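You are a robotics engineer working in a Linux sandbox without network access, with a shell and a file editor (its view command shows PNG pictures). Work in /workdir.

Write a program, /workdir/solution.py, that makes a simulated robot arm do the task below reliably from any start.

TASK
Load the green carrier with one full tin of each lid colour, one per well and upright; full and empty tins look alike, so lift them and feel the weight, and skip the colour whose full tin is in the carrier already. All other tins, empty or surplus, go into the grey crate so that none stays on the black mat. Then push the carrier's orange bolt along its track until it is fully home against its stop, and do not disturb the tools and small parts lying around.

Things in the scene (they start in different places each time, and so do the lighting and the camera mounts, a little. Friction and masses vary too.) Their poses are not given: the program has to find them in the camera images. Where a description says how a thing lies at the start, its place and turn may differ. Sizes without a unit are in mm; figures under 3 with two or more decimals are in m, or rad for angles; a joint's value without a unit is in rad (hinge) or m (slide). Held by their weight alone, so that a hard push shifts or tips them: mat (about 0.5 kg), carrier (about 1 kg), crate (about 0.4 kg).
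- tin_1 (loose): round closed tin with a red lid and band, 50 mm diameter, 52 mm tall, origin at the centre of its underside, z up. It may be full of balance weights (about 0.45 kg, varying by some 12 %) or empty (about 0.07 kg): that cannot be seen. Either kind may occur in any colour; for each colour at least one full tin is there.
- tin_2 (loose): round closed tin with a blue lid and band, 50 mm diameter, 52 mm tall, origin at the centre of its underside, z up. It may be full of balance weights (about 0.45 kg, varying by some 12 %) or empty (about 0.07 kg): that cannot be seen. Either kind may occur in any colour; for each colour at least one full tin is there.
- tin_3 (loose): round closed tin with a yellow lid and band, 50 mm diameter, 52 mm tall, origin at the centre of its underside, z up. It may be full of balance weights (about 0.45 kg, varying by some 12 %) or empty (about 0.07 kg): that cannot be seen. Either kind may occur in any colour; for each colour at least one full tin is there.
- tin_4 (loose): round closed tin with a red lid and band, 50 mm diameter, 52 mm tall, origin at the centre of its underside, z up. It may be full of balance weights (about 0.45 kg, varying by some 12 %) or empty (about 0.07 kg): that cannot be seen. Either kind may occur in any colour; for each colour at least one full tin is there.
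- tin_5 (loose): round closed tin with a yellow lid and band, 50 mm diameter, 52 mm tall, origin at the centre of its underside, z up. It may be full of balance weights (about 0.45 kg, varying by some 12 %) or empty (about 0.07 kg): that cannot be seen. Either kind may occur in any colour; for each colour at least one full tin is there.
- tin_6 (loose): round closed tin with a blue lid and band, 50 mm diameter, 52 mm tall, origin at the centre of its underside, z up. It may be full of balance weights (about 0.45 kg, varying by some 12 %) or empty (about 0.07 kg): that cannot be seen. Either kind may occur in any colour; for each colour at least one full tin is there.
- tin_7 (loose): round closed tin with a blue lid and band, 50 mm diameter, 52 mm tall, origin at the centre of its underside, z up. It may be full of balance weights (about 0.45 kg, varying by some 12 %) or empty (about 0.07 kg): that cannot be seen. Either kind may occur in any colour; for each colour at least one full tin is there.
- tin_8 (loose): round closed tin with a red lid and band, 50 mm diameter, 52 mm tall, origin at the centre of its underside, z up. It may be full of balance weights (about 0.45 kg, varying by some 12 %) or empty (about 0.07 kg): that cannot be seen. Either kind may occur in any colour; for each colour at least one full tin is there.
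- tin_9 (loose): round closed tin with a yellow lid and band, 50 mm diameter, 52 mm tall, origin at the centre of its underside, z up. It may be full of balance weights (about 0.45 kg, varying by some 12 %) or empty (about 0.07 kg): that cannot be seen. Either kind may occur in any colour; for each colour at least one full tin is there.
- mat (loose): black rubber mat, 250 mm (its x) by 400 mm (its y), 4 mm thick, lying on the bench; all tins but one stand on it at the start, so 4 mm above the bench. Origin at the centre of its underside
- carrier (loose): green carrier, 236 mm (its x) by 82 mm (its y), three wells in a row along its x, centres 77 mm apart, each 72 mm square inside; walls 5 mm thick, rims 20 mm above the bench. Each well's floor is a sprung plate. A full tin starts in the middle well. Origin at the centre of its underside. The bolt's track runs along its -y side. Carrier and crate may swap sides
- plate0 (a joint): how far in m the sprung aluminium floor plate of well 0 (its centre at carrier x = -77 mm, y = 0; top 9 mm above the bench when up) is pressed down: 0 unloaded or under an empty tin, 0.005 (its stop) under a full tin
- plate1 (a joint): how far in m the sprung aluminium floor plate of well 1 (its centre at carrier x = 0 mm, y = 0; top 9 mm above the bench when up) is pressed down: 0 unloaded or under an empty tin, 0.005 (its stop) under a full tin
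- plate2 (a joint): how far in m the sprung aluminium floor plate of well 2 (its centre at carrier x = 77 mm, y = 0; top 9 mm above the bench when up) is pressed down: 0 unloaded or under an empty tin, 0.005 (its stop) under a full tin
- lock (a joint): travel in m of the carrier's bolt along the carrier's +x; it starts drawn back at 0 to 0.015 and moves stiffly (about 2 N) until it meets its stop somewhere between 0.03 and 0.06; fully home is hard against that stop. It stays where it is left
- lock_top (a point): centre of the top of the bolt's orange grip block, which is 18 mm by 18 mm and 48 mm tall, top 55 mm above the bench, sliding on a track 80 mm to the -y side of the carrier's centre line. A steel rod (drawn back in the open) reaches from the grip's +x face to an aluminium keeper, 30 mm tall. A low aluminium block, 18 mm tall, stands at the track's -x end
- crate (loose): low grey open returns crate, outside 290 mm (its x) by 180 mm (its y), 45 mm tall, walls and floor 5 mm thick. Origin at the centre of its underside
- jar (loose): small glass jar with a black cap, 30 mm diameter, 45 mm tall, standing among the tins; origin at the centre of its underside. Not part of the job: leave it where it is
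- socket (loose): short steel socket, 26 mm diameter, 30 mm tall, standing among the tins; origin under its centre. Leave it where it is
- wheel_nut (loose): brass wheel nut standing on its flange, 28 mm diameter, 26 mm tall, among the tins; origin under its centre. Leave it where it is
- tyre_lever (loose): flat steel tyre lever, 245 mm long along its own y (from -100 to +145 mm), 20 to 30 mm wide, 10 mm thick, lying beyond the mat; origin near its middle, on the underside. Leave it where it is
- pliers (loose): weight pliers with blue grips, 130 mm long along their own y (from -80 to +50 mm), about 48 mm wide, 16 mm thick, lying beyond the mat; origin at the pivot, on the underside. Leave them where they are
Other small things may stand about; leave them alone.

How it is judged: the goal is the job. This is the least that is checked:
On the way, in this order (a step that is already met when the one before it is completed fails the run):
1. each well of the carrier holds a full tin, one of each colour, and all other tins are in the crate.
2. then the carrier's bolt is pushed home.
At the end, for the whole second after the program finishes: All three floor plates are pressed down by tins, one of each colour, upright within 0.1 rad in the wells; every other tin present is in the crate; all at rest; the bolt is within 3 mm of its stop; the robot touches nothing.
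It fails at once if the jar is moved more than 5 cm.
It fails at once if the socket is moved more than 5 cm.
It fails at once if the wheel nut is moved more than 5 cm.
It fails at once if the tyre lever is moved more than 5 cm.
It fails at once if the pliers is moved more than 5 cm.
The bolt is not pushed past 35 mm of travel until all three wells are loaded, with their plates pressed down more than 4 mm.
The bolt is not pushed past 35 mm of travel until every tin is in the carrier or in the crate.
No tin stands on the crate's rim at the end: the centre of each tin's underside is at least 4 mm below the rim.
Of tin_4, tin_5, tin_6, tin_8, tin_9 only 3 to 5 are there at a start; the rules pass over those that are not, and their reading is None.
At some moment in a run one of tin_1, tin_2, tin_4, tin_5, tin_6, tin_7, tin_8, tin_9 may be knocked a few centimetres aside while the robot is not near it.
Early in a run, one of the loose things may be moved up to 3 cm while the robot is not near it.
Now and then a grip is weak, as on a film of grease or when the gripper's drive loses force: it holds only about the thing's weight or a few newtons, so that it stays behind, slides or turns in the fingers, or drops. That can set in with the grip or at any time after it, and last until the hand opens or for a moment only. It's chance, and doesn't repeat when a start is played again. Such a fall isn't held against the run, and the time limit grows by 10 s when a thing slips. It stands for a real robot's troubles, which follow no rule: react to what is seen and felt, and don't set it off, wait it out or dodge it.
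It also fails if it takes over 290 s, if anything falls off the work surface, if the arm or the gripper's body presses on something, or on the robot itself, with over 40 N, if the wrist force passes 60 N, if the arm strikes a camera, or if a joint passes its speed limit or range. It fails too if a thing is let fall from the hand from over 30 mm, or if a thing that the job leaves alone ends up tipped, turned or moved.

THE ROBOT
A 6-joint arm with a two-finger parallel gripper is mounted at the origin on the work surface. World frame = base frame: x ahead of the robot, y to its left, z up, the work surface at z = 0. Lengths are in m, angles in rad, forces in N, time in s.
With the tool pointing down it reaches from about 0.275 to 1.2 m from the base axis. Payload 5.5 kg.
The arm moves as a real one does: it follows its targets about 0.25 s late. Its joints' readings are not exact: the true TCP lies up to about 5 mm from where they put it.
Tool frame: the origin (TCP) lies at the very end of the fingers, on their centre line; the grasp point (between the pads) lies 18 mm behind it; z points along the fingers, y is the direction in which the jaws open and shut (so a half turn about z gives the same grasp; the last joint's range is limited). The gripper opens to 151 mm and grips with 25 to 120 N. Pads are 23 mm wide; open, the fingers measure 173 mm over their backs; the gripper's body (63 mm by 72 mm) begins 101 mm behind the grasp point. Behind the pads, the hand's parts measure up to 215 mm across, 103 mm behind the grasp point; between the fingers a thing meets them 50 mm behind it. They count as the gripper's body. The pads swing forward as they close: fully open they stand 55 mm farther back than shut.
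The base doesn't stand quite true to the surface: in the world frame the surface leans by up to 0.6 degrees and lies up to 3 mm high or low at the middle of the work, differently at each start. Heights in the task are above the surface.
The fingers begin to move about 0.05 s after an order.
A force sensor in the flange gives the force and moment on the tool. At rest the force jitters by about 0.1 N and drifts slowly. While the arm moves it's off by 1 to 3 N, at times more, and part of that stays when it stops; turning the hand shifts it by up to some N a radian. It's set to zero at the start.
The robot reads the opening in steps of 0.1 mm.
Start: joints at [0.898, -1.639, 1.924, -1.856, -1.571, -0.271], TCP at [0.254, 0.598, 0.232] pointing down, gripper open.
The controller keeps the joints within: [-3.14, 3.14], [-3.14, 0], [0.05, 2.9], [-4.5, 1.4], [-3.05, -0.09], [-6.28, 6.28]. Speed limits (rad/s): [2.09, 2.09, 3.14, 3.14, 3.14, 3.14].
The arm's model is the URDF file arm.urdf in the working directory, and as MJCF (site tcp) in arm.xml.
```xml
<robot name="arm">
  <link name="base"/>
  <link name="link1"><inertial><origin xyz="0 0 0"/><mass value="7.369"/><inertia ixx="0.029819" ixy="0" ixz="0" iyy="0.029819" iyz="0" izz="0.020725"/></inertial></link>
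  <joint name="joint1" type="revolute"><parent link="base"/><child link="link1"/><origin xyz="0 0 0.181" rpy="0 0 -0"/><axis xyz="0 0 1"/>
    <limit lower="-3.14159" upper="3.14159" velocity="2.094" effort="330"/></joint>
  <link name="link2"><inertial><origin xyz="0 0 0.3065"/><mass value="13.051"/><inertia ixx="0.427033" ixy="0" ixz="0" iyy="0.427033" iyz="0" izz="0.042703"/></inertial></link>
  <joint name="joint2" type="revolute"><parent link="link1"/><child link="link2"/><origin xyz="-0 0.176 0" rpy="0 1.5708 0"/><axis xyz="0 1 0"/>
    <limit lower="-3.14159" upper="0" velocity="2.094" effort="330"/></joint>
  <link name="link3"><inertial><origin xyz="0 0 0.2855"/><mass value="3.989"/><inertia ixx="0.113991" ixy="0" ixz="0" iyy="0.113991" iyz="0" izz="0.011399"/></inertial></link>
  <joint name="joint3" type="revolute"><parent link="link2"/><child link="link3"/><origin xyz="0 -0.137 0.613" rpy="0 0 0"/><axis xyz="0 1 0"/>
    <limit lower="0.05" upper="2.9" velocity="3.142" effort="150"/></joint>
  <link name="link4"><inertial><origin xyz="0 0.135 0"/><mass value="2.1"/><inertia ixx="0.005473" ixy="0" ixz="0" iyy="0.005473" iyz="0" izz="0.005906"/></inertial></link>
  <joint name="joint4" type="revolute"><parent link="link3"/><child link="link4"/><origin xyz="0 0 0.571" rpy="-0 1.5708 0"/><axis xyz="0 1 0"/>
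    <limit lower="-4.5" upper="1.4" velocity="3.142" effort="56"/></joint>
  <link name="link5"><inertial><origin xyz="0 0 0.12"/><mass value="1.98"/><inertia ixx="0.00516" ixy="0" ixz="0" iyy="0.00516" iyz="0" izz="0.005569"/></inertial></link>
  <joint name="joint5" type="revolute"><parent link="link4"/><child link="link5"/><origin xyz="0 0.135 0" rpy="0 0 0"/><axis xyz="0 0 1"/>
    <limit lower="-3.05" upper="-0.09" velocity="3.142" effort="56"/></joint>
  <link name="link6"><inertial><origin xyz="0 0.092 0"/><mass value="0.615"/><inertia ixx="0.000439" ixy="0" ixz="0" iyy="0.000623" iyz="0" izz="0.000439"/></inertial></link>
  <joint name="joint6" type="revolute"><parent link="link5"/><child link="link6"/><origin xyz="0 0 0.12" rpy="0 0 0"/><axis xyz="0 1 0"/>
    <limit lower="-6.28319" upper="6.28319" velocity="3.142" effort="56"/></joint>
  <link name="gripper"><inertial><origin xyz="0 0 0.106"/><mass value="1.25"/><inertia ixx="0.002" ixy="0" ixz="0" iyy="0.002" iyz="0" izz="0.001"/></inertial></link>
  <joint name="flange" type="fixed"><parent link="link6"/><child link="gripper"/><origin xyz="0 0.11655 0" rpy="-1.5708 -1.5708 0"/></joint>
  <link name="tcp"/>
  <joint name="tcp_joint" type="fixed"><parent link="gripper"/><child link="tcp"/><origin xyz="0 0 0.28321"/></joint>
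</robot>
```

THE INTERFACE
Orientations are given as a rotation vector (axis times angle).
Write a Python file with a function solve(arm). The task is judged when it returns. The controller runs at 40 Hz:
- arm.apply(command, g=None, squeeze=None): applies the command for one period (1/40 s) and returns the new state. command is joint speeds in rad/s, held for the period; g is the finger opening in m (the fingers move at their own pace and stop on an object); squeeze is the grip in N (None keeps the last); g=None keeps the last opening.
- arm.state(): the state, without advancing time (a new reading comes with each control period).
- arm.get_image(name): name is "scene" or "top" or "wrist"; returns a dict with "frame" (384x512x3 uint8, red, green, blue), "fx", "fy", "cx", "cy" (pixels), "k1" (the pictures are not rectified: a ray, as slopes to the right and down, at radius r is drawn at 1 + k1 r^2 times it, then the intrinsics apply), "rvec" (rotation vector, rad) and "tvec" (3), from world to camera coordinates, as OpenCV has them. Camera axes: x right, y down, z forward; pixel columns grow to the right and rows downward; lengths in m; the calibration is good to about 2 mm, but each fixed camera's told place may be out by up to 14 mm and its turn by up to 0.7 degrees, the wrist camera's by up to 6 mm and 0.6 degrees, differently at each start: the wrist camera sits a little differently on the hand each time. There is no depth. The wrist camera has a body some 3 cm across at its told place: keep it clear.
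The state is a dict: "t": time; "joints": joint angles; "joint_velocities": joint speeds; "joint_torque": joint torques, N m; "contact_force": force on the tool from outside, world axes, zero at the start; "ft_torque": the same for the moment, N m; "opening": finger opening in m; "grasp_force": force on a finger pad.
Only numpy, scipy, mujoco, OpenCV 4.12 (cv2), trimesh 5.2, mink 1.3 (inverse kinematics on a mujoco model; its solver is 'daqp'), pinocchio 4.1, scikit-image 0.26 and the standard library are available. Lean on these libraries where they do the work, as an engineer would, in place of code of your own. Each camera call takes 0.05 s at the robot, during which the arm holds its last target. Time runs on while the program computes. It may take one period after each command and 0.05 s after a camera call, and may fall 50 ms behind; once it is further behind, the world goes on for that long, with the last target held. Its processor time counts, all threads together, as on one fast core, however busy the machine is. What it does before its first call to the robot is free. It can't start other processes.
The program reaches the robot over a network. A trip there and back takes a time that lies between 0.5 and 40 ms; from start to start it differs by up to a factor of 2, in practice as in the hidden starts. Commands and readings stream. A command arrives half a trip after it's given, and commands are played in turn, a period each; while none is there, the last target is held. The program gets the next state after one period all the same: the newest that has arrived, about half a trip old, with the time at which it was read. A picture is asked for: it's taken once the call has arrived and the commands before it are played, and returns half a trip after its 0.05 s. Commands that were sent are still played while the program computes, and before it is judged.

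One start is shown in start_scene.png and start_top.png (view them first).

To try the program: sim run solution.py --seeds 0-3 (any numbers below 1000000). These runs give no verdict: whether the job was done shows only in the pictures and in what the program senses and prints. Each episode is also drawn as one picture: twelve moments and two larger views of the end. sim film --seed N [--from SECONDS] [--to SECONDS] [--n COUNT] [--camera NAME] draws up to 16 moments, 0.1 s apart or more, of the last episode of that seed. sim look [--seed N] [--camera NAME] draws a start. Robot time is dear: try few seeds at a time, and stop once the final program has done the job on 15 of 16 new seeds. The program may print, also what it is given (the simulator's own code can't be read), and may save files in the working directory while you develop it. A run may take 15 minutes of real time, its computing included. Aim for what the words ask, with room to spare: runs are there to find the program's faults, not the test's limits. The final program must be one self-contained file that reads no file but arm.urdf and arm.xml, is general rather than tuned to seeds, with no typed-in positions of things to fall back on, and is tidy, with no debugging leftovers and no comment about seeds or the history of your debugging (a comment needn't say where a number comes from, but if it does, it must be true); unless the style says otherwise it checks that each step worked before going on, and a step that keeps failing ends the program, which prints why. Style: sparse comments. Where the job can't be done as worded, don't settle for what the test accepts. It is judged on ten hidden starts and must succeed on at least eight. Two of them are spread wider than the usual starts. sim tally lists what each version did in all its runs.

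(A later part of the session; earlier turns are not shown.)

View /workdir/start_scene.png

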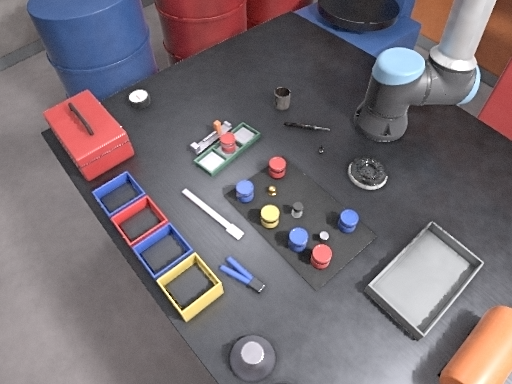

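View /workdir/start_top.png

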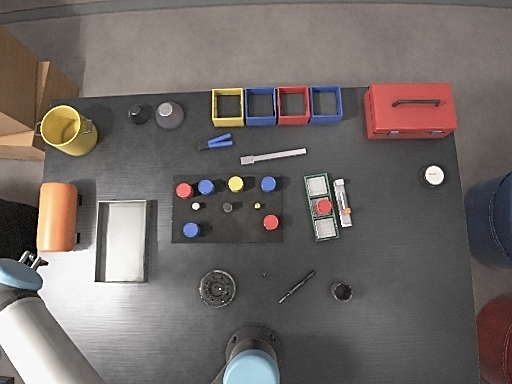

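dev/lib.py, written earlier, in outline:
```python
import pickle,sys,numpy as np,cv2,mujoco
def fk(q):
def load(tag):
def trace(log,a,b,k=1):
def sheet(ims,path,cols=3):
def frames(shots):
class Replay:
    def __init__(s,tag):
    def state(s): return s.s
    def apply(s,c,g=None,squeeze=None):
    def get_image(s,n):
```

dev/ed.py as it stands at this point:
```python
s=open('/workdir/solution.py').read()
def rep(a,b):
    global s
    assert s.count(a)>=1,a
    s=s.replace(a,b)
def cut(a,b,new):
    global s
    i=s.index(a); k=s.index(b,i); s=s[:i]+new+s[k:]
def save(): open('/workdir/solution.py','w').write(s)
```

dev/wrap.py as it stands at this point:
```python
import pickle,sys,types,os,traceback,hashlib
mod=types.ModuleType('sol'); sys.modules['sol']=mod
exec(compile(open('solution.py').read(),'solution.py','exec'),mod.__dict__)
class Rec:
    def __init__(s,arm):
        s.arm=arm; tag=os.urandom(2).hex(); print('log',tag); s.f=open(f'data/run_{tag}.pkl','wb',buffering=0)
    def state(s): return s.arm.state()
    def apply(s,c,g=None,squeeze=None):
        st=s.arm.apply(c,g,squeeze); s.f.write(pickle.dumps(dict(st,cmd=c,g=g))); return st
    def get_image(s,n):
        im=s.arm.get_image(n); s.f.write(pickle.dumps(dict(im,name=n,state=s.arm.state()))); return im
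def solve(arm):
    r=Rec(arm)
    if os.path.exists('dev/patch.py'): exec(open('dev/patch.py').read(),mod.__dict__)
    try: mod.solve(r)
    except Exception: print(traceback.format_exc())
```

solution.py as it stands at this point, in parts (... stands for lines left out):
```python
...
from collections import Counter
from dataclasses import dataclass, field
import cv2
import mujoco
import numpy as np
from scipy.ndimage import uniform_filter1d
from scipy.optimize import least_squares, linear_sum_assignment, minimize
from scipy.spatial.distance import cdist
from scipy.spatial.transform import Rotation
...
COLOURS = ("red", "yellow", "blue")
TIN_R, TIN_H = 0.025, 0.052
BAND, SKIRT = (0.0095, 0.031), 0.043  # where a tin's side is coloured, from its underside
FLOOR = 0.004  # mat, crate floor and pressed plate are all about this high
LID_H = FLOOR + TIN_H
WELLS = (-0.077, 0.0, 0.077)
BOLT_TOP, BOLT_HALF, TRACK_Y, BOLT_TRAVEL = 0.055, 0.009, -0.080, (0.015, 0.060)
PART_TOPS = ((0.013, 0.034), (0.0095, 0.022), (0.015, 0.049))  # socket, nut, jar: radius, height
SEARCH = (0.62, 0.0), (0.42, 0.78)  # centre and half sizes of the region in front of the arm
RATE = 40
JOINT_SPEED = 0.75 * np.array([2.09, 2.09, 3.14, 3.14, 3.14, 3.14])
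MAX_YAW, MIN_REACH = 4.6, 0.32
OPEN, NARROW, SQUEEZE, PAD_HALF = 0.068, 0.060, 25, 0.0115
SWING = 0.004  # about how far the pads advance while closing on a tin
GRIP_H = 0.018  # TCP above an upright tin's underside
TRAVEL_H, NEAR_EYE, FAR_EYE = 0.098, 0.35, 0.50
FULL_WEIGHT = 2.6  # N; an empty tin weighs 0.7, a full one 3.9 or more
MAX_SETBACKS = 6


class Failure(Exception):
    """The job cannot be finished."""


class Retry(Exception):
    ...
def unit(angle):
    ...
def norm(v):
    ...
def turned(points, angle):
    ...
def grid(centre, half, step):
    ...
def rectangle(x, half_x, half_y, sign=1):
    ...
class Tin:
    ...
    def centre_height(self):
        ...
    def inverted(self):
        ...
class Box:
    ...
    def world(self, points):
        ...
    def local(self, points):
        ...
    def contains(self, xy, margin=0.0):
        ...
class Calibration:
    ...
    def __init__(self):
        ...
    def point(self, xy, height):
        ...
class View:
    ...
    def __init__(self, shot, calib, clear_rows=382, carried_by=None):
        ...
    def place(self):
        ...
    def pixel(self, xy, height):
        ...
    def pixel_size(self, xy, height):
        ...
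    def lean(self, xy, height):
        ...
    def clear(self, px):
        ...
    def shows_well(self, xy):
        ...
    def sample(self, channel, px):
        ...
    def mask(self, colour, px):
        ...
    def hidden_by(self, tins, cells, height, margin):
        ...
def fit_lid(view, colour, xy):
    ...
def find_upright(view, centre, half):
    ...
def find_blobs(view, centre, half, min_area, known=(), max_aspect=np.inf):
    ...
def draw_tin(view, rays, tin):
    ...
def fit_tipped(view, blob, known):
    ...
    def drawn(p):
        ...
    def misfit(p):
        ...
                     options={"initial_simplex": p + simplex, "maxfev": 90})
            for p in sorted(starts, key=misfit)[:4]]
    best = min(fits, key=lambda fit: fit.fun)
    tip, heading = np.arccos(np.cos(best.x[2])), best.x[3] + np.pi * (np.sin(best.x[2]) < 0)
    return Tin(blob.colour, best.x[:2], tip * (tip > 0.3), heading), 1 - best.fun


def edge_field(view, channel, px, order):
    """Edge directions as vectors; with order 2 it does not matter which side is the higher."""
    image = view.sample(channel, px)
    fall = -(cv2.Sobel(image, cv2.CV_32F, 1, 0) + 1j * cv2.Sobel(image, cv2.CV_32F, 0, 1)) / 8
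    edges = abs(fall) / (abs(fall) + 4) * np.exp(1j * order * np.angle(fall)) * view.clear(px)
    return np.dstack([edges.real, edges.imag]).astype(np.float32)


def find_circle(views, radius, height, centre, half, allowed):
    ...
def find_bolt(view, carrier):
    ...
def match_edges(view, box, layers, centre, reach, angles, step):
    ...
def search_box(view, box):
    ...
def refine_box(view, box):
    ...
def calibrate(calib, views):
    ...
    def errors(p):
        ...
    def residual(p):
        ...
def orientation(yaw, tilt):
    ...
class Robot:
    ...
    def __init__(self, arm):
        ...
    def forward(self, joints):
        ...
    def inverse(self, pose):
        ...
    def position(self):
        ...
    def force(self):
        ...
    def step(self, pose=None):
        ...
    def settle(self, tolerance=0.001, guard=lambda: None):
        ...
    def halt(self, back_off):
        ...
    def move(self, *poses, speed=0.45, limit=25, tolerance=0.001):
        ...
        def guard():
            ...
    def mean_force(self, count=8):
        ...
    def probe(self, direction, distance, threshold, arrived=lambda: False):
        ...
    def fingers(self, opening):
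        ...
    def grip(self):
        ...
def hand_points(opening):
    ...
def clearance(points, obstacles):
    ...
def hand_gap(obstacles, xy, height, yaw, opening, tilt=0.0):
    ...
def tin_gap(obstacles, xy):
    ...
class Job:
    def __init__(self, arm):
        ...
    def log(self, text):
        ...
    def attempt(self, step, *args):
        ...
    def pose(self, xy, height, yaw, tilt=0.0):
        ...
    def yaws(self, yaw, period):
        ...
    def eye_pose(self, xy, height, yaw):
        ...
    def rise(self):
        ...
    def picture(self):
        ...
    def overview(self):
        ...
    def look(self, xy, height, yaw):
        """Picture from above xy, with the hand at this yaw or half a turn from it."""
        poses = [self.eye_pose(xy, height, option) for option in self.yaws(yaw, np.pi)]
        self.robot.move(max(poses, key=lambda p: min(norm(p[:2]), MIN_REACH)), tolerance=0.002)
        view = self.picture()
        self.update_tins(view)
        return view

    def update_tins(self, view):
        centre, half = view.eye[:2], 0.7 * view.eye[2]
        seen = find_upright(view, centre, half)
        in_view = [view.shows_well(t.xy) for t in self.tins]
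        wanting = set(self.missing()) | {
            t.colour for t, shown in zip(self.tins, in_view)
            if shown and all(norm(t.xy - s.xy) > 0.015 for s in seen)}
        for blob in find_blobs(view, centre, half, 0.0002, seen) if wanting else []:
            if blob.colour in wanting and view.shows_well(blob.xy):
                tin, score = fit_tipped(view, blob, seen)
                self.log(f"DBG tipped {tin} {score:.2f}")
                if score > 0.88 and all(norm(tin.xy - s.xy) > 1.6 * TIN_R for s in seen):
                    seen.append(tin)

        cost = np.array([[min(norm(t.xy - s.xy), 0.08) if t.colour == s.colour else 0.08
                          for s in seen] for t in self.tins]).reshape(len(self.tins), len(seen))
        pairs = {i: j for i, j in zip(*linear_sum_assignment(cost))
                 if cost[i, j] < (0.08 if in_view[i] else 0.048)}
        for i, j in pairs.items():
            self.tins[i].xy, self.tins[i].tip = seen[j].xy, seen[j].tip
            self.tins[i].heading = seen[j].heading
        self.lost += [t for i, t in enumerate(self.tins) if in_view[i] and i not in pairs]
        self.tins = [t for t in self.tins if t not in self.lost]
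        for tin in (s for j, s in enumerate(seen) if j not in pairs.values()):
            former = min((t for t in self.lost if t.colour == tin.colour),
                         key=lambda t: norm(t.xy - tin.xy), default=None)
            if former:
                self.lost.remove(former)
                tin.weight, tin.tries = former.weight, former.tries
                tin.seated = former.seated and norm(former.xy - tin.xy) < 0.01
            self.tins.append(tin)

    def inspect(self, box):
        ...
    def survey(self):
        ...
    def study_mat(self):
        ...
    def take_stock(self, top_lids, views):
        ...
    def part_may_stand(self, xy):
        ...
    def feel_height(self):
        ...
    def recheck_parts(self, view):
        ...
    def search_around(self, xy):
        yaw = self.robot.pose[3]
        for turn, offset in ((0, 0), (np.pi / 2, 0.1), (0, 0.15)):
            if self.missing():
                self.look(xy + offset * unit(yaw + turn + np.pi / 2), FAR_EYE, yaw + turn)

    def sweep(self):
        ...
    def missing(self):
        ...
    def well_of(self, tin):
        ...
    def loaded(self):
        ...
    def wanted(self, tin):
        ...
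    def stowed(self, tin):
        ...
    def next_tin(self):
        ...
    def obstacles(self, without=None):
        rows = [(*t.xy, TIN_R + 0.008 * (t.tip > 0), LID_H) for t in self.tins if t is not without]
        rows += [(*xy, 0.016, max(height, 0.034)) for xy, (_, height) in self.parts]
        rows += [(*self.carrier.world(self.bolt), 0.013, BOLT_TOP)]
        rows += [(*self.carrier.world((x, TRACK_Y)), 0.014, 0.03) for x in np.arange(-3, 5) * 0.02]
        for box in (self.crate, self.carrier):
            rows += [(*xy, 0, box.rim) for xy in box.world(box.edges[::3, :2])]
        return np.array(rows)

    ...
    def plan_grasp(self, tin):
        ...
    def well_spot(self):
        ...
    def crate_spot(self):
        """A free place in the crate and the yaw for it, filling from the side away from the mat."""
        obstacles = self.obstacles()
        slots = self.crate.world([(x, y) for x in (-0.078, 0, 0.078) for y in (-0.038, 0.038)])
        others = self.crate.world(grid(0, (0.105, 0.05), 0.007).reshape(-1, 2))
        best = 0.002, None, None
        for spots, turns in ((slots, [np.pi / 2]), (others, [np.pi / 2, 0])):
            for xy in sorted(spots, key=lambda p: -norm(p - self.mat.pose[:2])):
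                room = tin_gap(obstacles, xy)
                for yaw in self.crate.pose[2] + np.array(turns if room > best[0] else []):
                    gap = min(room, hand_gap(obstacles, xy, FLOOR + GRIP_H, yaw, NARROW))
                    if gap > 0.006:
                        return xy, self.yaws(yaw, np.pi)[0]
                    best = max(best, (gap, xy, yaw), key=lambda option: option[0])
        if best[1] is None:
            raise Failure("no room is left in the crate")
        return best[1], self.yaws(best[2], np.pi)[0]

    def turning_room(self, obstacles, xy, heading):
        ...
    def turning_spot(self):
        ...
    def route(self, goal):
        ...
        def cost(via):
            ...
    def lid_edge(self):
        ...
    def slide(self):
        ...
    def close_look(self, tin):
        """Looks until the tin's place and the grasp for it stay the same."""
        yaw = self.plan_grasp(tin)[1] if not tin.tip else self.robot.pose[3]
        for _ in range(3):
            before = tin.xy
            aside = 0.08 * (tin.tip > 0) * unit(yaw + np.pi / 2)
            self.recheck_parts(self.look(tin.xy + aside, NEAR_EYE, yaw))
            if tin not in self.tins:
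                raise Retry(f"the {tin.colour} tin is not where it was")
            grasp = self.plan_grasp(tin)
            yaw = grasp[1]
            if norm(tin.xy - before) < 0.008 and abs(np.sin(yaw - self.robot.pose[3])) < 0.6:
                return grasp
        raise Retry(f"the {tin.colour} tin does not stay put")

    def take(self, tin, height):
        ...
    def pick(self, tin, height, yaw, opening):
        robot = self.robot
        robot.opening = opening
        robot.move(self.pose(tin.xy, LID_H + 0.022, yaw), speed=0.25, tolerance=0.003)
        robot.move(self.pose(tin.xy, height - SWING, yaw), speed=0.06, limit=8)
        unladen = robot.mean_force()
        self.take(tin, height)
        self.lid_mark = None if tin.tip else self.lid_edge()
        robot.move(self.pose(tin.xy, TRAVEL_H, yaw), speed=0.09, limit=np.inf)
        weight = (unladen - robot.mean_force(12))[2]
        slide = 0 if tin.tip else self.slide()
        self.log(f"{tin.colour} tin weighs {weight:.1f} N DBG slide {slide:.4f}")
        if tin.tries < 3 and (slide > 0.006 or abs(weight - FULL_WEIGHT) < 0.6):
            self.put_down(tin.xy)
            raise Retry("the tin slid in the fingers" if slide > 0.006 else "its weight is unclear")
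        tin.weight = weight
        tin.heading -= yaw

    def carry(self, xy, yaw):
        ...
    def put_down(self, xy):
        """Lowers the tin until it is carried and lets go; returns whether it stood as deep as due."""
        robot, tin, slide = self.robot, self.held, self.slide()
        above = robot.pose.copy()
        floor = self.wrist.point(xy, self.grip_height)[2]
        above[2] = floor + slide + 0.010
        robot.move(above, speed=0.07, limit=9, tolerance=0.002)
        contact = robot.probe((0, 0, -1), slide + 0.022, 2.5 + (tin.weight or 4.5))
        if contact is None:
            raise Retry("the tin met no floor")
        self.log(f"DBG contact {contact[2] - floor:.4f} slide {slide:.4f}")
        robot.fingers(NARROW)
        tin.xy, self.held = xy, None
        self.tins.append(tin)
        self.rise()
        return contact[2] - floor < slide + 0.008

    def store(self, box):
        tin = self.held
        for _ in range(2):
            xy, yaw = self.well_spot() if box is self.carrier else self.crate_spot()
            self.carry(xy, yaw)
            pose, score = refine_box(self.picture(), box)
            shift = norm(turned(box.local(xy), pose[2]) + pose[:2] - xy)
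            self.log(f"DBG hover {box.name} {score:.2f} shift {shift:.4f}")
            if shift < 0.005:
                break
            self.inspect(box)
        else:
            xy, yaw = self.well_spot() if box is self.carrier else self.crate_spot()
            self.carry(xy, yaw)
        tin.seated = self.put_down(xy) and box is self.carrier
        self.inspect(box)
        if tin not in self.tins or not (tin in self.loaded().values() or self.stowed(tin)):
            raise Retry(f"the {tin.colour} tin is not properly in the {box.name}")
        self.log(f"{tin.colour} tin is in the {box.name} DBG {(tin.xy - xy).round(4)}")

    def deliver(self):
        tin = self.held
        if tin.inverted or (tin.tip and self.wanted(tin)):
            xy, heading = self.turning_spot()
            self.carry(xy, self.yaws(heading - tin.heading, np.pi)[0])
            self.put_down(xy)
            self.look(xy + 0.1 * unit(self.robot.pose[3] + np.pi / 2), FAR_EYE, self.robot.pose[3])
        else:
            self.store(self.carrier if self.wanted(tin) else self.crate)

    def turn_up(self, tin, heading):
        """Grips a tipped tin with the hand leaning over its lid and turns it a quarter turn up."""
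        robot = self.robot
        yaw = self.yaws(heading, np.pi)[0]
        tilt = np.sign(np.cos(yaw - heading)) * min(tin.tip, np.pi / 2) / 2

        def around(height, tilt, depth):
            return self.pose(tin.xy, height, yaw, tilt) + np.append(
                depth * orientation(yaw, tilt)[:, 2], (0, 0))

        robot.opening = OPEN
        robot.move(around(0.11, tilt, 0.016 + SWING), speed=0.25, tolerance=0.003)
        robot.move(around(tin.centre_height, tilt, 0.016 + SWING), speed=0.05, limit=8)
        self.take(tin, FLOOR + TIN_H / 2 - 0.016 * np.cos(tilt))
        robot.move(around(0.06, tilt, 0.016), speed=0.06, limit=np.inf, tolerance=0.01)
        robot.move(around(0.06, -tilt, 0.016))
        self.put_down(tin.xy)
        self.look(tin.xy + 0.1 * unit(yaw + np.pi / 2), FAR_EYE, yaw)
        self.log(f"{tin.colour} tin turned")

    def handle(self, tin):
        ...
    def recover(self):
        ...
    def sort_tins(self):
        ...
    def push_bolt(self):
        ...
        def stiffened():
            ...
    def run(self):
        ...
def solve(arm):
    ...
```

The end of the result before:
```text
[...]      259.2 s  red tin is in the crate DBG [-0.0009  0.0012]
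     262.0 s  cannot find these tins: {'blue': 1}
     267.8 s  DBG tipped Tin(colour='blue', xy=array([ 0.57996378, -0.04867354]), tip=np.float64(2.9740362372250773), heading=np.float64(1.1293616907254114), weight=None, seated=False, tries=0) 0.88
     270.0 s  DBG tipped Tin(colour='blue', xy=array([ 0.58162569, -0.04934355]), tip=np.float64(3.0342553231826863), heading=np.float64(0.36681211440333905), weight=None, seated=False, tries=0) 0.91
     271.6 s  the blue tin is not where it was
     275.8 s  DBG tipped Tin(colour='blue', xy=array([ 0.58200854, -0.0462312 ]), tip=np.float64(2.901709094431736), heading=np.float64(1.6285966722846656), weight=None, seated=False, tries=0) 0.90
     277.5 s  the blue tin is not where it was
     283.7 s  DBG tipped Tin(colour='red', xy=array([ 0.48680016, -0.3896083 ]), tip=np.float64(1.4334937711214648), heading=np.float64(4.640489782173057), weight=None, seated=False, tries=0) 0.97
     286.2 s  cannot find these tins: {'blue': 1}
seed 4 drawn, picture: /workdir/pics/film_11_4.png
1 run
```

```bash
cd /workdir; python - <<'E'
import sys;sys.path.insert(0,'dev')
from lib import *
log,shots=load('2ef7')
F=[f[:384] for f,s in zip(frames(shots),shots) if any(abs(s['state']['t']-t)<.35 for t in(44.3,106,167,169.7,259.2,262,264,267.8,270,271.6,275.8,277.5))]
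sheet(F[:12],'pics/m.png',3)
E
```

View /workdir/pics/m.png

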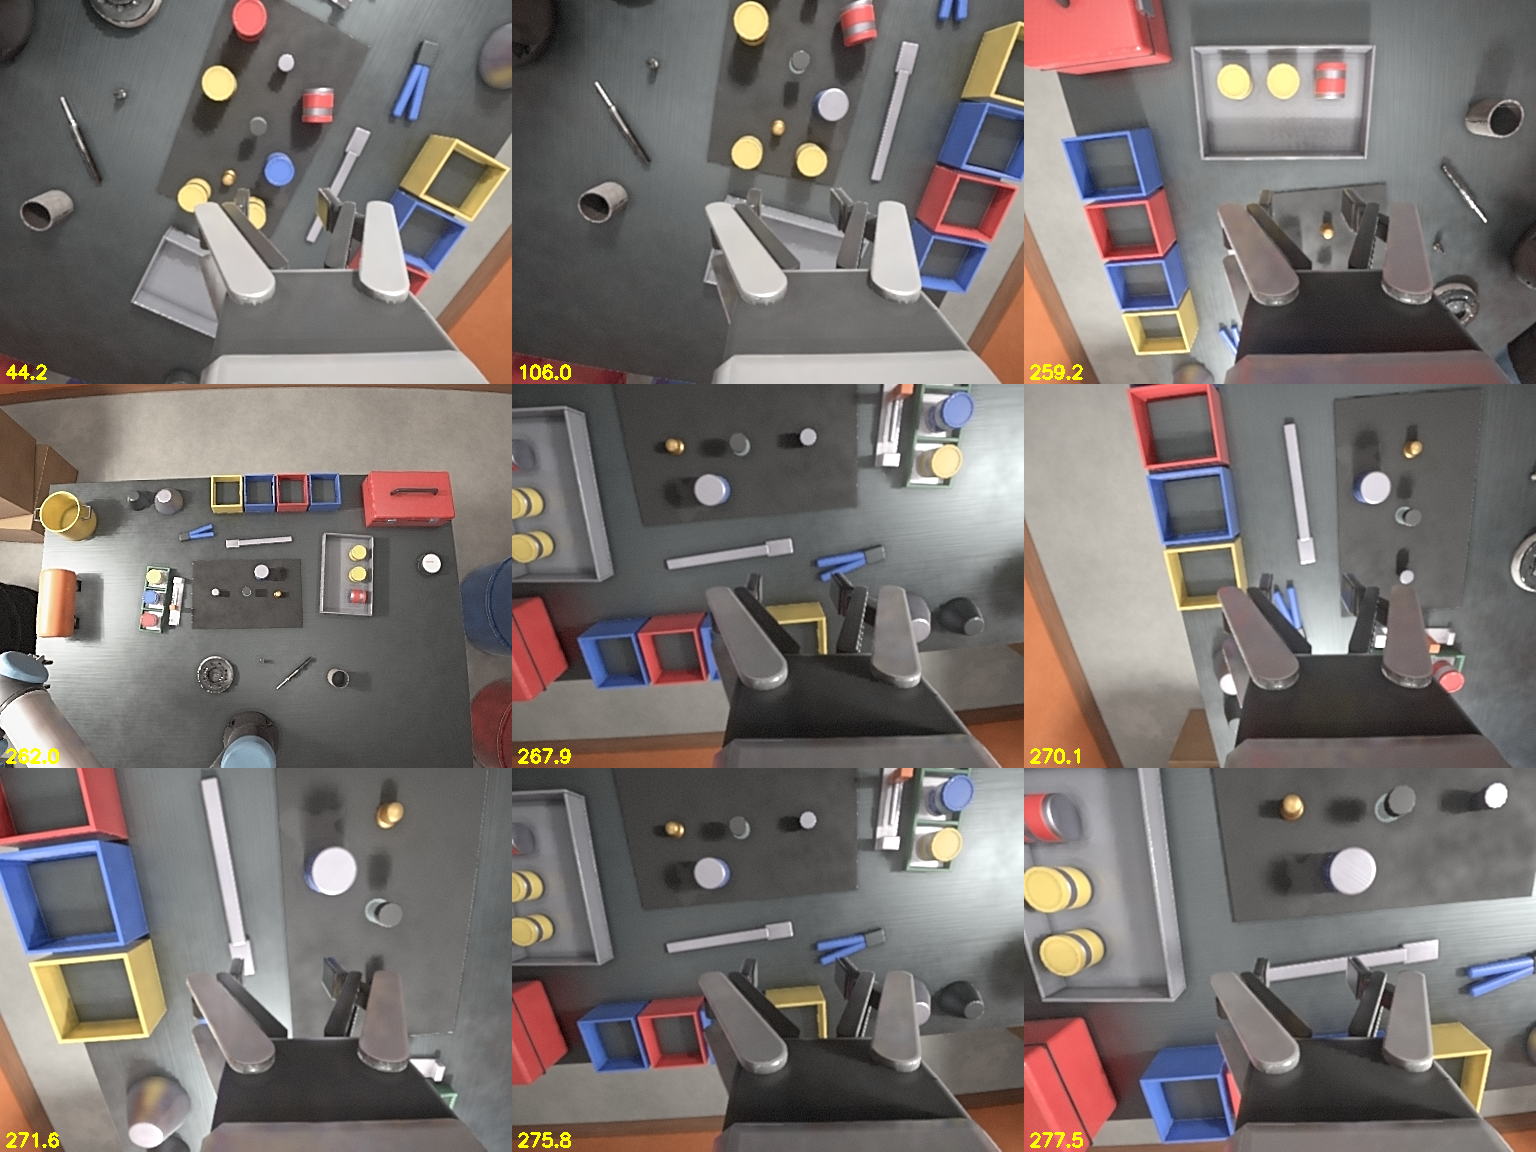

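```bash
cd /workdir; python - <<'E'
import sys;sys.path.insert(0,'dev')
from ed import *
rep("MAX_SETBACKS = 6","MAX_SETBACKS = 8")
rep("def edge_field(",'''def find_inverted(view, colours, places, known):
    """A tin showing its bare underside near one of these places, or None."""
    def allowed(xy):
        return (cdist(xy, places).min(1) < 0.15) & ~view.hidden_by(known, xy, LID_H, 0.015)

    xy, score = find_circle([view], TIN_R, LID_H, view.eye[:2], 0.22, allowed)
    face, around = (view.pixel(xy + radius * unit(np.arange(24) * np.pi / 12)[None], LID_H)
                    for radius in (0.012, TIN_R + 0.003))
    bare = max(view.sample(colour, face).mean() for colour in COLOURS) < 25
    print("DBG inverted", xy, score, bare)
    if score > 0.65 and bare and view.shows_well(xy):
        return Tin(max(colours, key=lambda colour: view.sample(colour, around).max()), xy, np.pi)
    return None


def edge_field(''')
cut("    def update_tins(","        cost = np.array",'''    def find_tins(self, view):
        """Upright tins, and tipped ones too where a tin is not accounted for."""
        centre, half = view.eye[:2], 0.7 * view.eye[2]
        seen = find_upright(view, centre, half)

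        def unexplained():
            return [t for t in self.tins + self.lost * bool(self.missing()) if view.shows_well(t.xy)
                    and all(t.colour != s.colour or norm(t.xy - s.xy) > 0.015 for s in seen)]

        colours = set(self.missing()) | {t.colour for t in unexplained()}
        for blob in find_blobs(view, centre, half, 0.0007, seen) if colours else []:
            if blob.colour in colours and view.shows_well(blob.xy):
                tin, score = fit_tipped(view, blob, seen)
                self.log(f"DBG tipped {tin.colour} {tin.xy.round(3)} {tin.tip:.2f} {tin.heading:.2f} {score:.2f}")
                if score > 0.87 and all(norm(tin.xy - s.xy) > 1.6 * TIN_R for s in seen):
                    seen.append(tin)
        rest = unexplained()
        tin = rest and find_inverted(view, {t.colour for t in rest}, [t.xy for t in rest], seen)
        return seen + [tin] if tin else seen

    def update_tins(self, view):
        seen, in_view = self.find_tins(view), [view.shows_well(t.xy) for t in self.tins]
''')
rep('''            aside = 0.08 * (tin.tip > 0) * unit(yaw + np.pi / 2)
            self.recheck_parts(self.look(tin.xy + aside, NEAR_EYE, yaw))''','''            self.recheck_parts(self.look(tin.xy, NEAR_EYE, yaw))''')
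rep("self.look(xy + 0.1 * unit(self.robot.pose[3] + np.pi / 2), FAR_EYE, self.robot.pose[3])","self.look(xy, NEAR_EYE, self.robot.pose[3])")
rep("self.look(tin.xy + 0.1 * unit(yaw + np.pi / 2), FAR_EYE, yaw)","self.look(tin.xy, NEAR_EYE, yaw)")
cut("        yaw = self.robot.pose[3]\n        for turn, offset","    def sweep",'''        for yaw in self.robot.pose[3] + np.array([0, np.pi / 2]):
            if self.missing():
                self.look(xy, FAR_EYE + 0.05, yaw)

''')
cut("        robot.move(self.pose(tin.xy, LID_H + 0.022","        unladen",'''        robot.move(self.pose(tin.xy, LID_H + 0.022, yaw), speed=0.25, tolerance=0.003)
        astray = tin.tip or not self.mat.contains(tin.xy, 0.02)
        try:
            if astray:  # things that have not been mapped may stand next to it
                robot.move(self.pose(tin.xy, LID_H, yaw), speed=0.06, limit=8, tolerance=0.003)
            robot.move(self.pose(tin.xy, height - SWING, yaw), speed=0.012 if astray else 0.06,
                       limit=6 if astray else 8)
        except Retry:
            tips = tin.xy + (opening / 2 + 0.011) * unit(yaw + np.array([np.pi / 2, -np.pi / 2]))
            self.parts += [(xy, (0, LID_H)) for xy in tips]
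            raise
''')
rep("rows += [(*xy, 0.016, max(height, 0.034)) for xy, (_, height) in self.parts]","rows += [(*xy, radius + 0.004, height + 0.004) for xy, (radius, height) in self.parts]")
cut("    def store(","        tin.seated = self.put_down",'''    def spot_is_ready(self, box, xy):
        """Whether the box is where it was last seen and no tin has strayed into the spot."""
        view = self.picture()
        pose, score = refine_box(view, box)
        shift = norm(turned(box.local(xy), pose[2]) + pose[:2] - xy)
        cells = xy + turned(grid(0, (0.032, 0.046), 0.002), self.robot.pose[3])
        px = view.pixel(cells, LID_H)
        unknown = view.clear(px) & ~view.hidden_by(self.tins, cells, LID_H, 0.005)
        strays = max((view.sample(colour, px)[unknown] > 35).sum() for colour in COLOURS)
        self.log(f"DBG hover {box.name} {score:.2f} shift {shift:.4f} strays {strays}")
        return shift < 0.005 and (box is self.carrier or strays < 20)

    def store(self, box):
        tin = self.held
        for last_try in (False, False, True):
            if box is self.carrier:
                xy, yaw = self.well_spot()
                self.carry(xy, yaw)
            else:  # stop short, with the camera over the spot
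                xy, yaw = self.crate_spot()
                yaw += np.pi * (unit(yaw) @ (xy - self.mat.pose[:2]) < 0)
                yaw = self.yaws(yaw, 2 * np.pi)[0]
                self.carry(xy - 0.09 * unit(yaw), yaw)
            if last_try or self.spot_is_ready(box, xy):
                break
            self.inspect(box)
        if box is self.crate:
            self.robot.move(self.pose(xy, TRAVEL_H, yaw), speed=0.25, tolerance=0.002)
''')
rep("return xy, self.yaws(yaw, np.pi)[0]","return xy, yaw")
rep("return best[1], self.yaws(best[2], np.pi)[0]","return best[1:]")
rep('''        if tin.inverted or (tin.tip and self.wanted(tin)):
            xy, heading''','''        if tin.weight is None:
            self.carry(tin.xy, self.robot.pose[3])
            self.put_down(tin.xy)
        elif tin.inverted or (tin.tip and self.wanted(tin)):
            xy, heading''')
rep("above[2] = floor + slide + 0.010","above[2] = floor + slide + 0.008")
rep("slide + 0.022","slide + 0.020")
save()
E
cat > dev/a9.py <<'E'
from lib import *
import solution as S
S.Job.picture=lambda self:(lambda sh:S.View(sh,self.wrist,183,lambda c:self.robot.forward(sh['state']['joints']+c)))(self.robot.arm.get_image('wrist'))
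r=Replay('2ef7'); j=S.Job(r); l=j.survey(); j.study_mat()
for i,s in enumerate(r.shots):
    if any(abs(s['state']['t']-t)<.35 for t in(44.3,106,163,259.2,267.8,270,271.6,275.8,277.5)):
        r.i=i; v=j.picture(); seen=S.find_upright(v,v.eye[:2],.3)
        print(round(s['state']['t']),S.find_inverted(v,{'blue','red'},[v.eye[:2]],seen))
E
python dev/a9.py | tail -18
cat > dev/patch.py <<'E'
_step=Robot.step; _carry=Job.carry; _put=Job.put_down
ST=dict(n=0,at=None,k=0)
def step(self,pose=None):
    if ST['at'] is not None and self.holding and self.state['t']>ST['at']:
        ST['k']+=1; self.opening=.058 if ST['k']<10 else 0.0
        if ST['k']==1: print('DROP at',self.state['t'],self.position.round(3))
        if ST['k']>=10: ST.update(at=None,k=0)
    _step(self,pose)
def carry(self,xy,yaw):
    ST['n']+=1
    d={1:.75,3:1.1,5:1.35,7:1.7}.get(ST['n'])
    if d: ST['at']=self.robot.state['t']+d
    _carry(self,xy,yaw)
Robot.step=step; Job.carry=carry
E
sim run dev/wrap.py --seeds 6,9 | cut -c1-220 | grep -v "DBG yaw\|DBG crate\|DBG carrier\|DBG top\|calib"
```

```text
DBG inverted [0.4362 0.1475] 0.6936000998690909 False
44 None
DBG inverted [0.4294 0.0417] 0.909822416229139 False
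106 None
DBG inverted [0.4492 0.0966] 0.4054446887420685 True
163 None
DBG inverted [ 0.4899 -0.4168] 0.34200605419603836 False
259 None
DBG inverted [ 0.5808 -0.0489] 0.8574290796383951 True
268 Tin(colour='blue', xy=array([ 0.5808, -0.0489]), tip=3.141592653589793, heading=0.0, weight=None, seated=False, tries=0)
DBG inverted [ 0.581  -0.0498] 0.8891897149540289 True
270 Tin(colour='blue', xy=array([ 0.581 , -0.0498]), tip=3.141592653589793, heading=0.0, weight=None, seated=False, tries=0)
DBG inverted [ 0.5806 -0.0496] 0.8619991345266945 True
272 Tin(colour='blue', xy=array([ 0.5806, -0.0496]), tip=3.141592653589793, heading=0.0, weight=None, seated=False, tries=0)
DBG inverted [ 0.582  -0.0488] 0.8549645539717299 True
276 Tin(colour='blue', xy=array([ 0.582 , -0.0488]), tip=3.141592653589793, heading=0.0, weight=None, seated=False, tries=0)
DBG inverted [ 0.5804 -0.0497] 0.9064513932929201 True
278 Tin(colour='blue', xy=array([ 0.5804, -0.0497]), tip=3.141592653589793, heading=0.0, weight=None, seated=False, tries=0)
seed 6: ran (224.27 s, 8.03 s of it while the program computed)
  peaks (forces smoothed over 0.04 s; joint_speed as a share of its limit): {'wrist_N': 11.82, 'joint_speed': 0.67}
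  printed:
    log cab7
      16.1 s  tins: {'red': 3, 'yellow': 2, 'blue': 2}; red is loaded already
      16.1 s  DBG part [0.535 0.019] 0.91
      16.1 s  DBG part [ 0.527 -0.205] 0.75
      16.1 s  DBG part [ 0.535 -0.098] 0.55
      23.3 s  DBG touch -0.0025
      31.3 s  blue tin weighs 1.2 N DBG slide 0.0010
    DROP at 32.1 [ 0.564 -0.271  0.099]
      32.5 s  the tin slipped out of the fingers
      35.0 s  DBG tipped blue [ 0.478 -0.326] 1.50 3.08 0.96
    DBG inverted [ 0.53036628 -0.32468823] 0.32440982469533824 True
      36.8 s  DBG tipped blue [ 0.479 -0.326] 1.55 3.12 0.96
      43.1 s  red tin weighs 1.3 N DBG slide 0.0010
      45.1 s  DBG hover crate 0.71 shift 0.0010 strays 0
      50.3 s  DBG contact -0.0003 slide 0.0020
      53.1 s  red tin is in the crate DBG [0.0008 0.0009]
      61.2 s  red tin weighs 5.4 N DBG slide 0.0000
    DROP at 62.2917 [ 0.582 -0.298  0.098]
      62.7 s  the tin slipped out of the fingers
      65.2 s  DBG tipped red [ 0.578 -0.32 ] 1.35 1.44 0.97
      65.2 s  DBG tipped blue [ 0.478 -0.326] 1.48 3.12 0.94
    DBG inverted [ 0.52752003 -0.3287339 ] 0.3311621633186064 True
      73.6 s  yellow tin weighs 5.6 N DBG slide 0.0010
      76.1 s  DBG hover carrier 0.52 shift 0.0054 strays 0
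    DROP at 79.5833 [0.577 0.235 0.112]
      80.0 s  the tin slipped out of the fingers
      93.2 s  yellow tin weighs 5.3 N DBG slide 0.0010
      94.0 s  DBG hover carrier 0.53 shift 0.0010 strays 0
      98.0 s  DBG contact -0.0020 slide 0.0010
     101.3 s  yellow tin is in the carrier DBG [0.0003 0.0005]
     109.2 s  yellow tin weighs 0.9 N DBG slide 0.0010
    DROP at 110.8833 [ 0.556 -0.252  0.099]
     111.3 s  the tin slipped out of the fingers
     113.8 s  DBG tipped red [ 0.634 -0.329] 1.43 1.43 0.97
     113.8 s  DBG tipped yellow [ 0.529 -0.331] 1.48 4.89 0.98
     113.8 s  DBG tipped blue [ 0.471 -0.335] 1.39 3.03 0.97
    DBG inverted [ 0.58215507 -0.39837846] 0.2926315262840832 True
     122.5 s  blue tin weighs 5.3 N DBG slide 0.0010
     124.7 s  DBG hover carrier 0.52 shift 0.0010 strays 0
     128.9 s  DBG contact -0.0020 slide 0.0020
     132.2 s  blue tin is in the carrier DBG [0.0002 0.0002]
     134.7 s  DBG tipped red [ 0.633 -0.331] 1.50 1.44 0.98
     134.7 s  DBG tipped yellow [ 0.529 -0.329] 1.53 4.88 0.97
     134.7 s  DBG tipped blue [ 0.474 -0.336] 1.59 3.04 0.95
     137.0 s  DBG tipped blue [ 0.474 -0.336] 1.59 3.02 0.95
     147.1 s  blue tin weighs 5.8 N DBG slide 0.0000
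     150.7 s  DBG hover crate 0.12 shift 0.0475 strays 0
    DBG inverted [ 0.51074939 -0.52613094] 0.15832004220615997 True
     152.2 s  cannot make out the crate
    DBG inverted [ 0.35305807 -0.39806734] 0.15346548465696394 True
    DBG inverted [ 0.25561194 -0.38640794] 0.2083118227094255 True
     158.9 s  DBG hover crate 0.28 shift 0.0566 strays 0
    DBG inverted [ 0.51037606 -0.52602015] 0.1530867849460579 True
     160.5 s  cannot make out the crate
    DBG inverted [ 0.25855807 -0.39356733] 0.1687349091730907 True
    DBG inverted [ 0.26461192 -0.4464079 ] 0.19674767821273145 True
     167.2 s  DBG hover crate 0.28 shift 0.0556 strays 0
    DBG inverted [ 0.43087598 -0.41502019] 0.15777318467856402 True
     168.8 s  cannot make out the crate
    DBG inverted [ 0.40101192 -0.58558029] 0.1615503852944234 True
    DBG inverted [ 0.24661192 -0.44640787] 0.20583830926569605 True
     175.5 s  DBG hover crate 0.29 shift 0.0566 strays 0
    DBG inverted [ 0.50887598 -0.52602022] 0.15927282009462568 True
     177.1 s  cannot make out the crate
    DBG inverted [ 0.41305808 -0.57356736] 0.15865913320628158 True
    DBG inverted [ 0.41840298 -0.49978904] 0.18190275614870555 True
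     183.9 s  DBG hover crate 0.28 shift 0.0566 strays 0
    DBG inverted [ 0.49087598 -0.52602021] 0.15680572124025294 True
     185.5 s  cannot make out the crate
    DBG inverted [ 0.40255808 -0.59006734] 0.14807916867804172 True
    DBG inverted [ 0.24661196 -0.44490791] 0.20774619929147645 True
     192.2 s  DBG hover crate 0.28 shift 0.0556 strays 0
    DBG inverted [ 0.26138922 -0.38051303] 0.16224198463057038 True
     193.8 s  cannot make out the crate
    DBG inverted [ 0.35305808 -0.40106733] 0.15344728854388895 True
    DBG inverted [ 0.45290301 -0.50428904] 0.16900292505274667 True
     200.5 s  DBG hover crate 0.28 shift 0.0566 strays 0
    DBG inverted [ 0.49237598 -0.52452021] 0.1551815802989691 True
     202.1 s  cannot make out the crate
    DBG inverted [ 0.26005807 -0.39506732] 0.1649335022128679 True
    DBG inverted [ 0.26461195 -0.45240792] 0.19819454490087565 True
     208.8 s  DBG hover crate 0.28 shift 0.0566 strays 0
    DBG inverted [ 0.48337598 -0.54102022] 0.14894222502511797 True
     210.4 s  cannot make out the crate
    DBG inverted [ 0.34255807 -0.58106733] 0.1564554736334278 True
    DBG inverted [ 0.41840298 -0.50128902] 0.17037811008332276 True
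     217.2 s  DBG hover crate 0.27 shift 0.0566 strays 0
    DBG inverted [ 0.42637602 -0.51852017] 0.14957109372093677 True
     218.8 s  cannot make out the crate
    DBG inverted [ 0.40105809 -0.58556731] 0.14925274445172942 True
    DBG inverted [ 0.26461195 -0.45390791] 0.20585145090291687 True
    stopped: cannot make out the crate
seed 9: ran (134.97 s, 6.17 s of it while the program computed)
  peaks (forces smoothed over 0.04 s; joint_speed as a share of its limit): {'wrist_N': 15.55, 'joint_speed': 0.74}
  printed:
    log d918
      16.0 s  tins: {'red': 3, 'yellow': 2, 'blue': 2}; blue is loaded already
      16.0 s  DBG part [0.531 0.106] 0.92
      16.0 s  DBG part [ 0.517 -0.121] 0.78
      16.0 s  DBG part [ 0.526 -0.011] 0.40
      23.3 s  DBG touch -0.0010
      31.6 s  red tin weighs 5.1 N DBG slide 0.0010
    DROP at 32.375 [0.468 0.08  0.096]
      32.8 s  the tin slipped out of the fingers
      35.2 s  DBG tipped red [0.577 0.031] 1.49 0.40 0.96
    DBG inverted [ 0.6032439  -0.09136813] 0.6652793754005902 False
      37.1 s  DBG tipped red [0.576 0.029] 1.57 0.38 0.97
      43.4 s  yellow tin weighs 5.2 N DBG slide 0.0030
      46.5 s  DBG hover carrier 0.57 shift 0.0017 strays 0
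      50.5 s  DBG contact -0.0012 slide 0.0010
      53.7 s  yellow tin is in the carrier DBG [0.0009 0.001 ]
      55.7 s  DBG tipped red [0.577 0.029] 1.53 0.40 0.87
      62.1 s  yellow tin weighs 0.9 N DBG slide 0.0010
    DROP at 63.2 [0.463 0.138 0.096]
      63.6 s  the tin slipped out of the fingers
      66.1 s  DBG tipped yellow [0.413 0.282] 1.50 2.75 0.97
    DBG inverted [0.57108401 0.35567235] 0.23409641337334175 True
    DBG inverted [ 0.5814834 -0.1708013] 0.46147180749379896 False
      74.4 s  blue tin weighs 1.8 N DBG slide 0.0000
      77.3 s  DBG hover crate 0.78 shift 0.0000 strays 0
      82.5 s  DBG contact -0.0016 slide 0.0010
      85.3 s  blue tin is in the crate DBG [-0.0005  0.0005]
    DBG inverted [ 0.380311   -0.08219937] 0.3405958738126393 False
      94.0 s  red tin weighs 4.8 N DBG slide 0.0000
    DROP at 95.3417 [ 0.45  -0.306  0.096]
      95.7 s  the tin slipped out of the fingers
      98.2 s  DBG tipped red [ 0.411 -0.364] 1.18 4.57 0.88
    DBG inverted [ 0.57011221 -0.33570492] 0.34177156327622965 False
     100.0 s  DBG tipped red [ 0.41  -0.371] 1.32 1.41 0.78
    DBG inverted [ 0.50629362 -0.33678494] 0.5602367068020232 False
     100.0 s  the red tin is not where it was
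     102.4 s  DBG tipped red [ 0.411 -0.365] 1.19 4.57 0.85
    DBG inverted [ 0.41174612 -0.35489749] 0.3850988243767041 False
     104.6 s  DBG tipped red [ 0.411 -0.363] 1.25 4.59 0.92
     106.3 s  DBG tipped red [ 0.41  -0.371] 1.32 1.44 0.81
    DBG inverted [ 0.41201371 -0.35626606] 0.374519677754557 False
     106.3 s  the red tin is not where it was
     108.8 s  DBG tipped red [ 0.411 -0.364] 1.18 4.59 0.92
     110.4 s  DBG tipped red [ 0.41 -0.37] 1.29 1.43 0.81
    DBG inverted [ 0.41197316 -0.35614763] 0.3811189117092245 False
     110.4 s  the red tin is not where it was
     112.9 s  DBG tipped red [ 0.411 -0.364] 1.20 4.59 0.92
     114.5 s  DBG tipped red [ 0.41  -0.371] 1.29 1.45 0.82
    DBG inverted [ 0.44480814 -0.45786587] 0.37574429454441566 True
     114.5 s  the red tin is not where it was
     117.0 s  DBG tipped red [ 0.411 -0.364] 1.22 4.61 0.92
     118.7 s  DBG tipped red [ 0.41  -0.371] 1.29 1.44 0.82
    DBG inverted [ 0.41031873 -0.35566429] 0.36092284362826527 False
     118.7 s  the red tin is not where it was
     121.1 s  DBG tipped red [ 0.411 -0.364] 1.22 4.59 0.92
     122.8 s  DBG tipped red [ 0.411 -0.365] 1.17 4.59 0.86
    DBG inverted [ 0.4462886  -0.45747819] 0.36533795585674433 True
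     122.8 s  the red tin is not where it was
     125.2 s  DBG tipped red [ 0.41  -0.364] 1.21 4.57 0.92
     126.9 s  DBG tipped red [ 0.411 -0.365] 1.17 4.60 0.85
    DBG inverted [ 0.41097855 -0.35564816] 0.37810637058049495 False
     126.9 s  the red tin is not where it was
     129.3 s  DBG tipped red [ 0.411 -0.363] 1.25 4.59 0.91
     131.0 s  DBG tipped red [ 0.411 -0.364] 1.17 4.59 0.86
    DBG inverted [ 0.4118512  -0.35662484] 0.37288798266936024 False
     131.0 s  the red tin is not where it was
     133.4 s  DBG tipped red [ 0.411 -0.364] 1.18 4.58 0.92
    stopped: the red tin is not where it was
seed 6 drawn, picture: /workdir/pics/film_13_6.png
seed 9 drawn, picture: /workdir/pics/film_13_9.png
2 run
```

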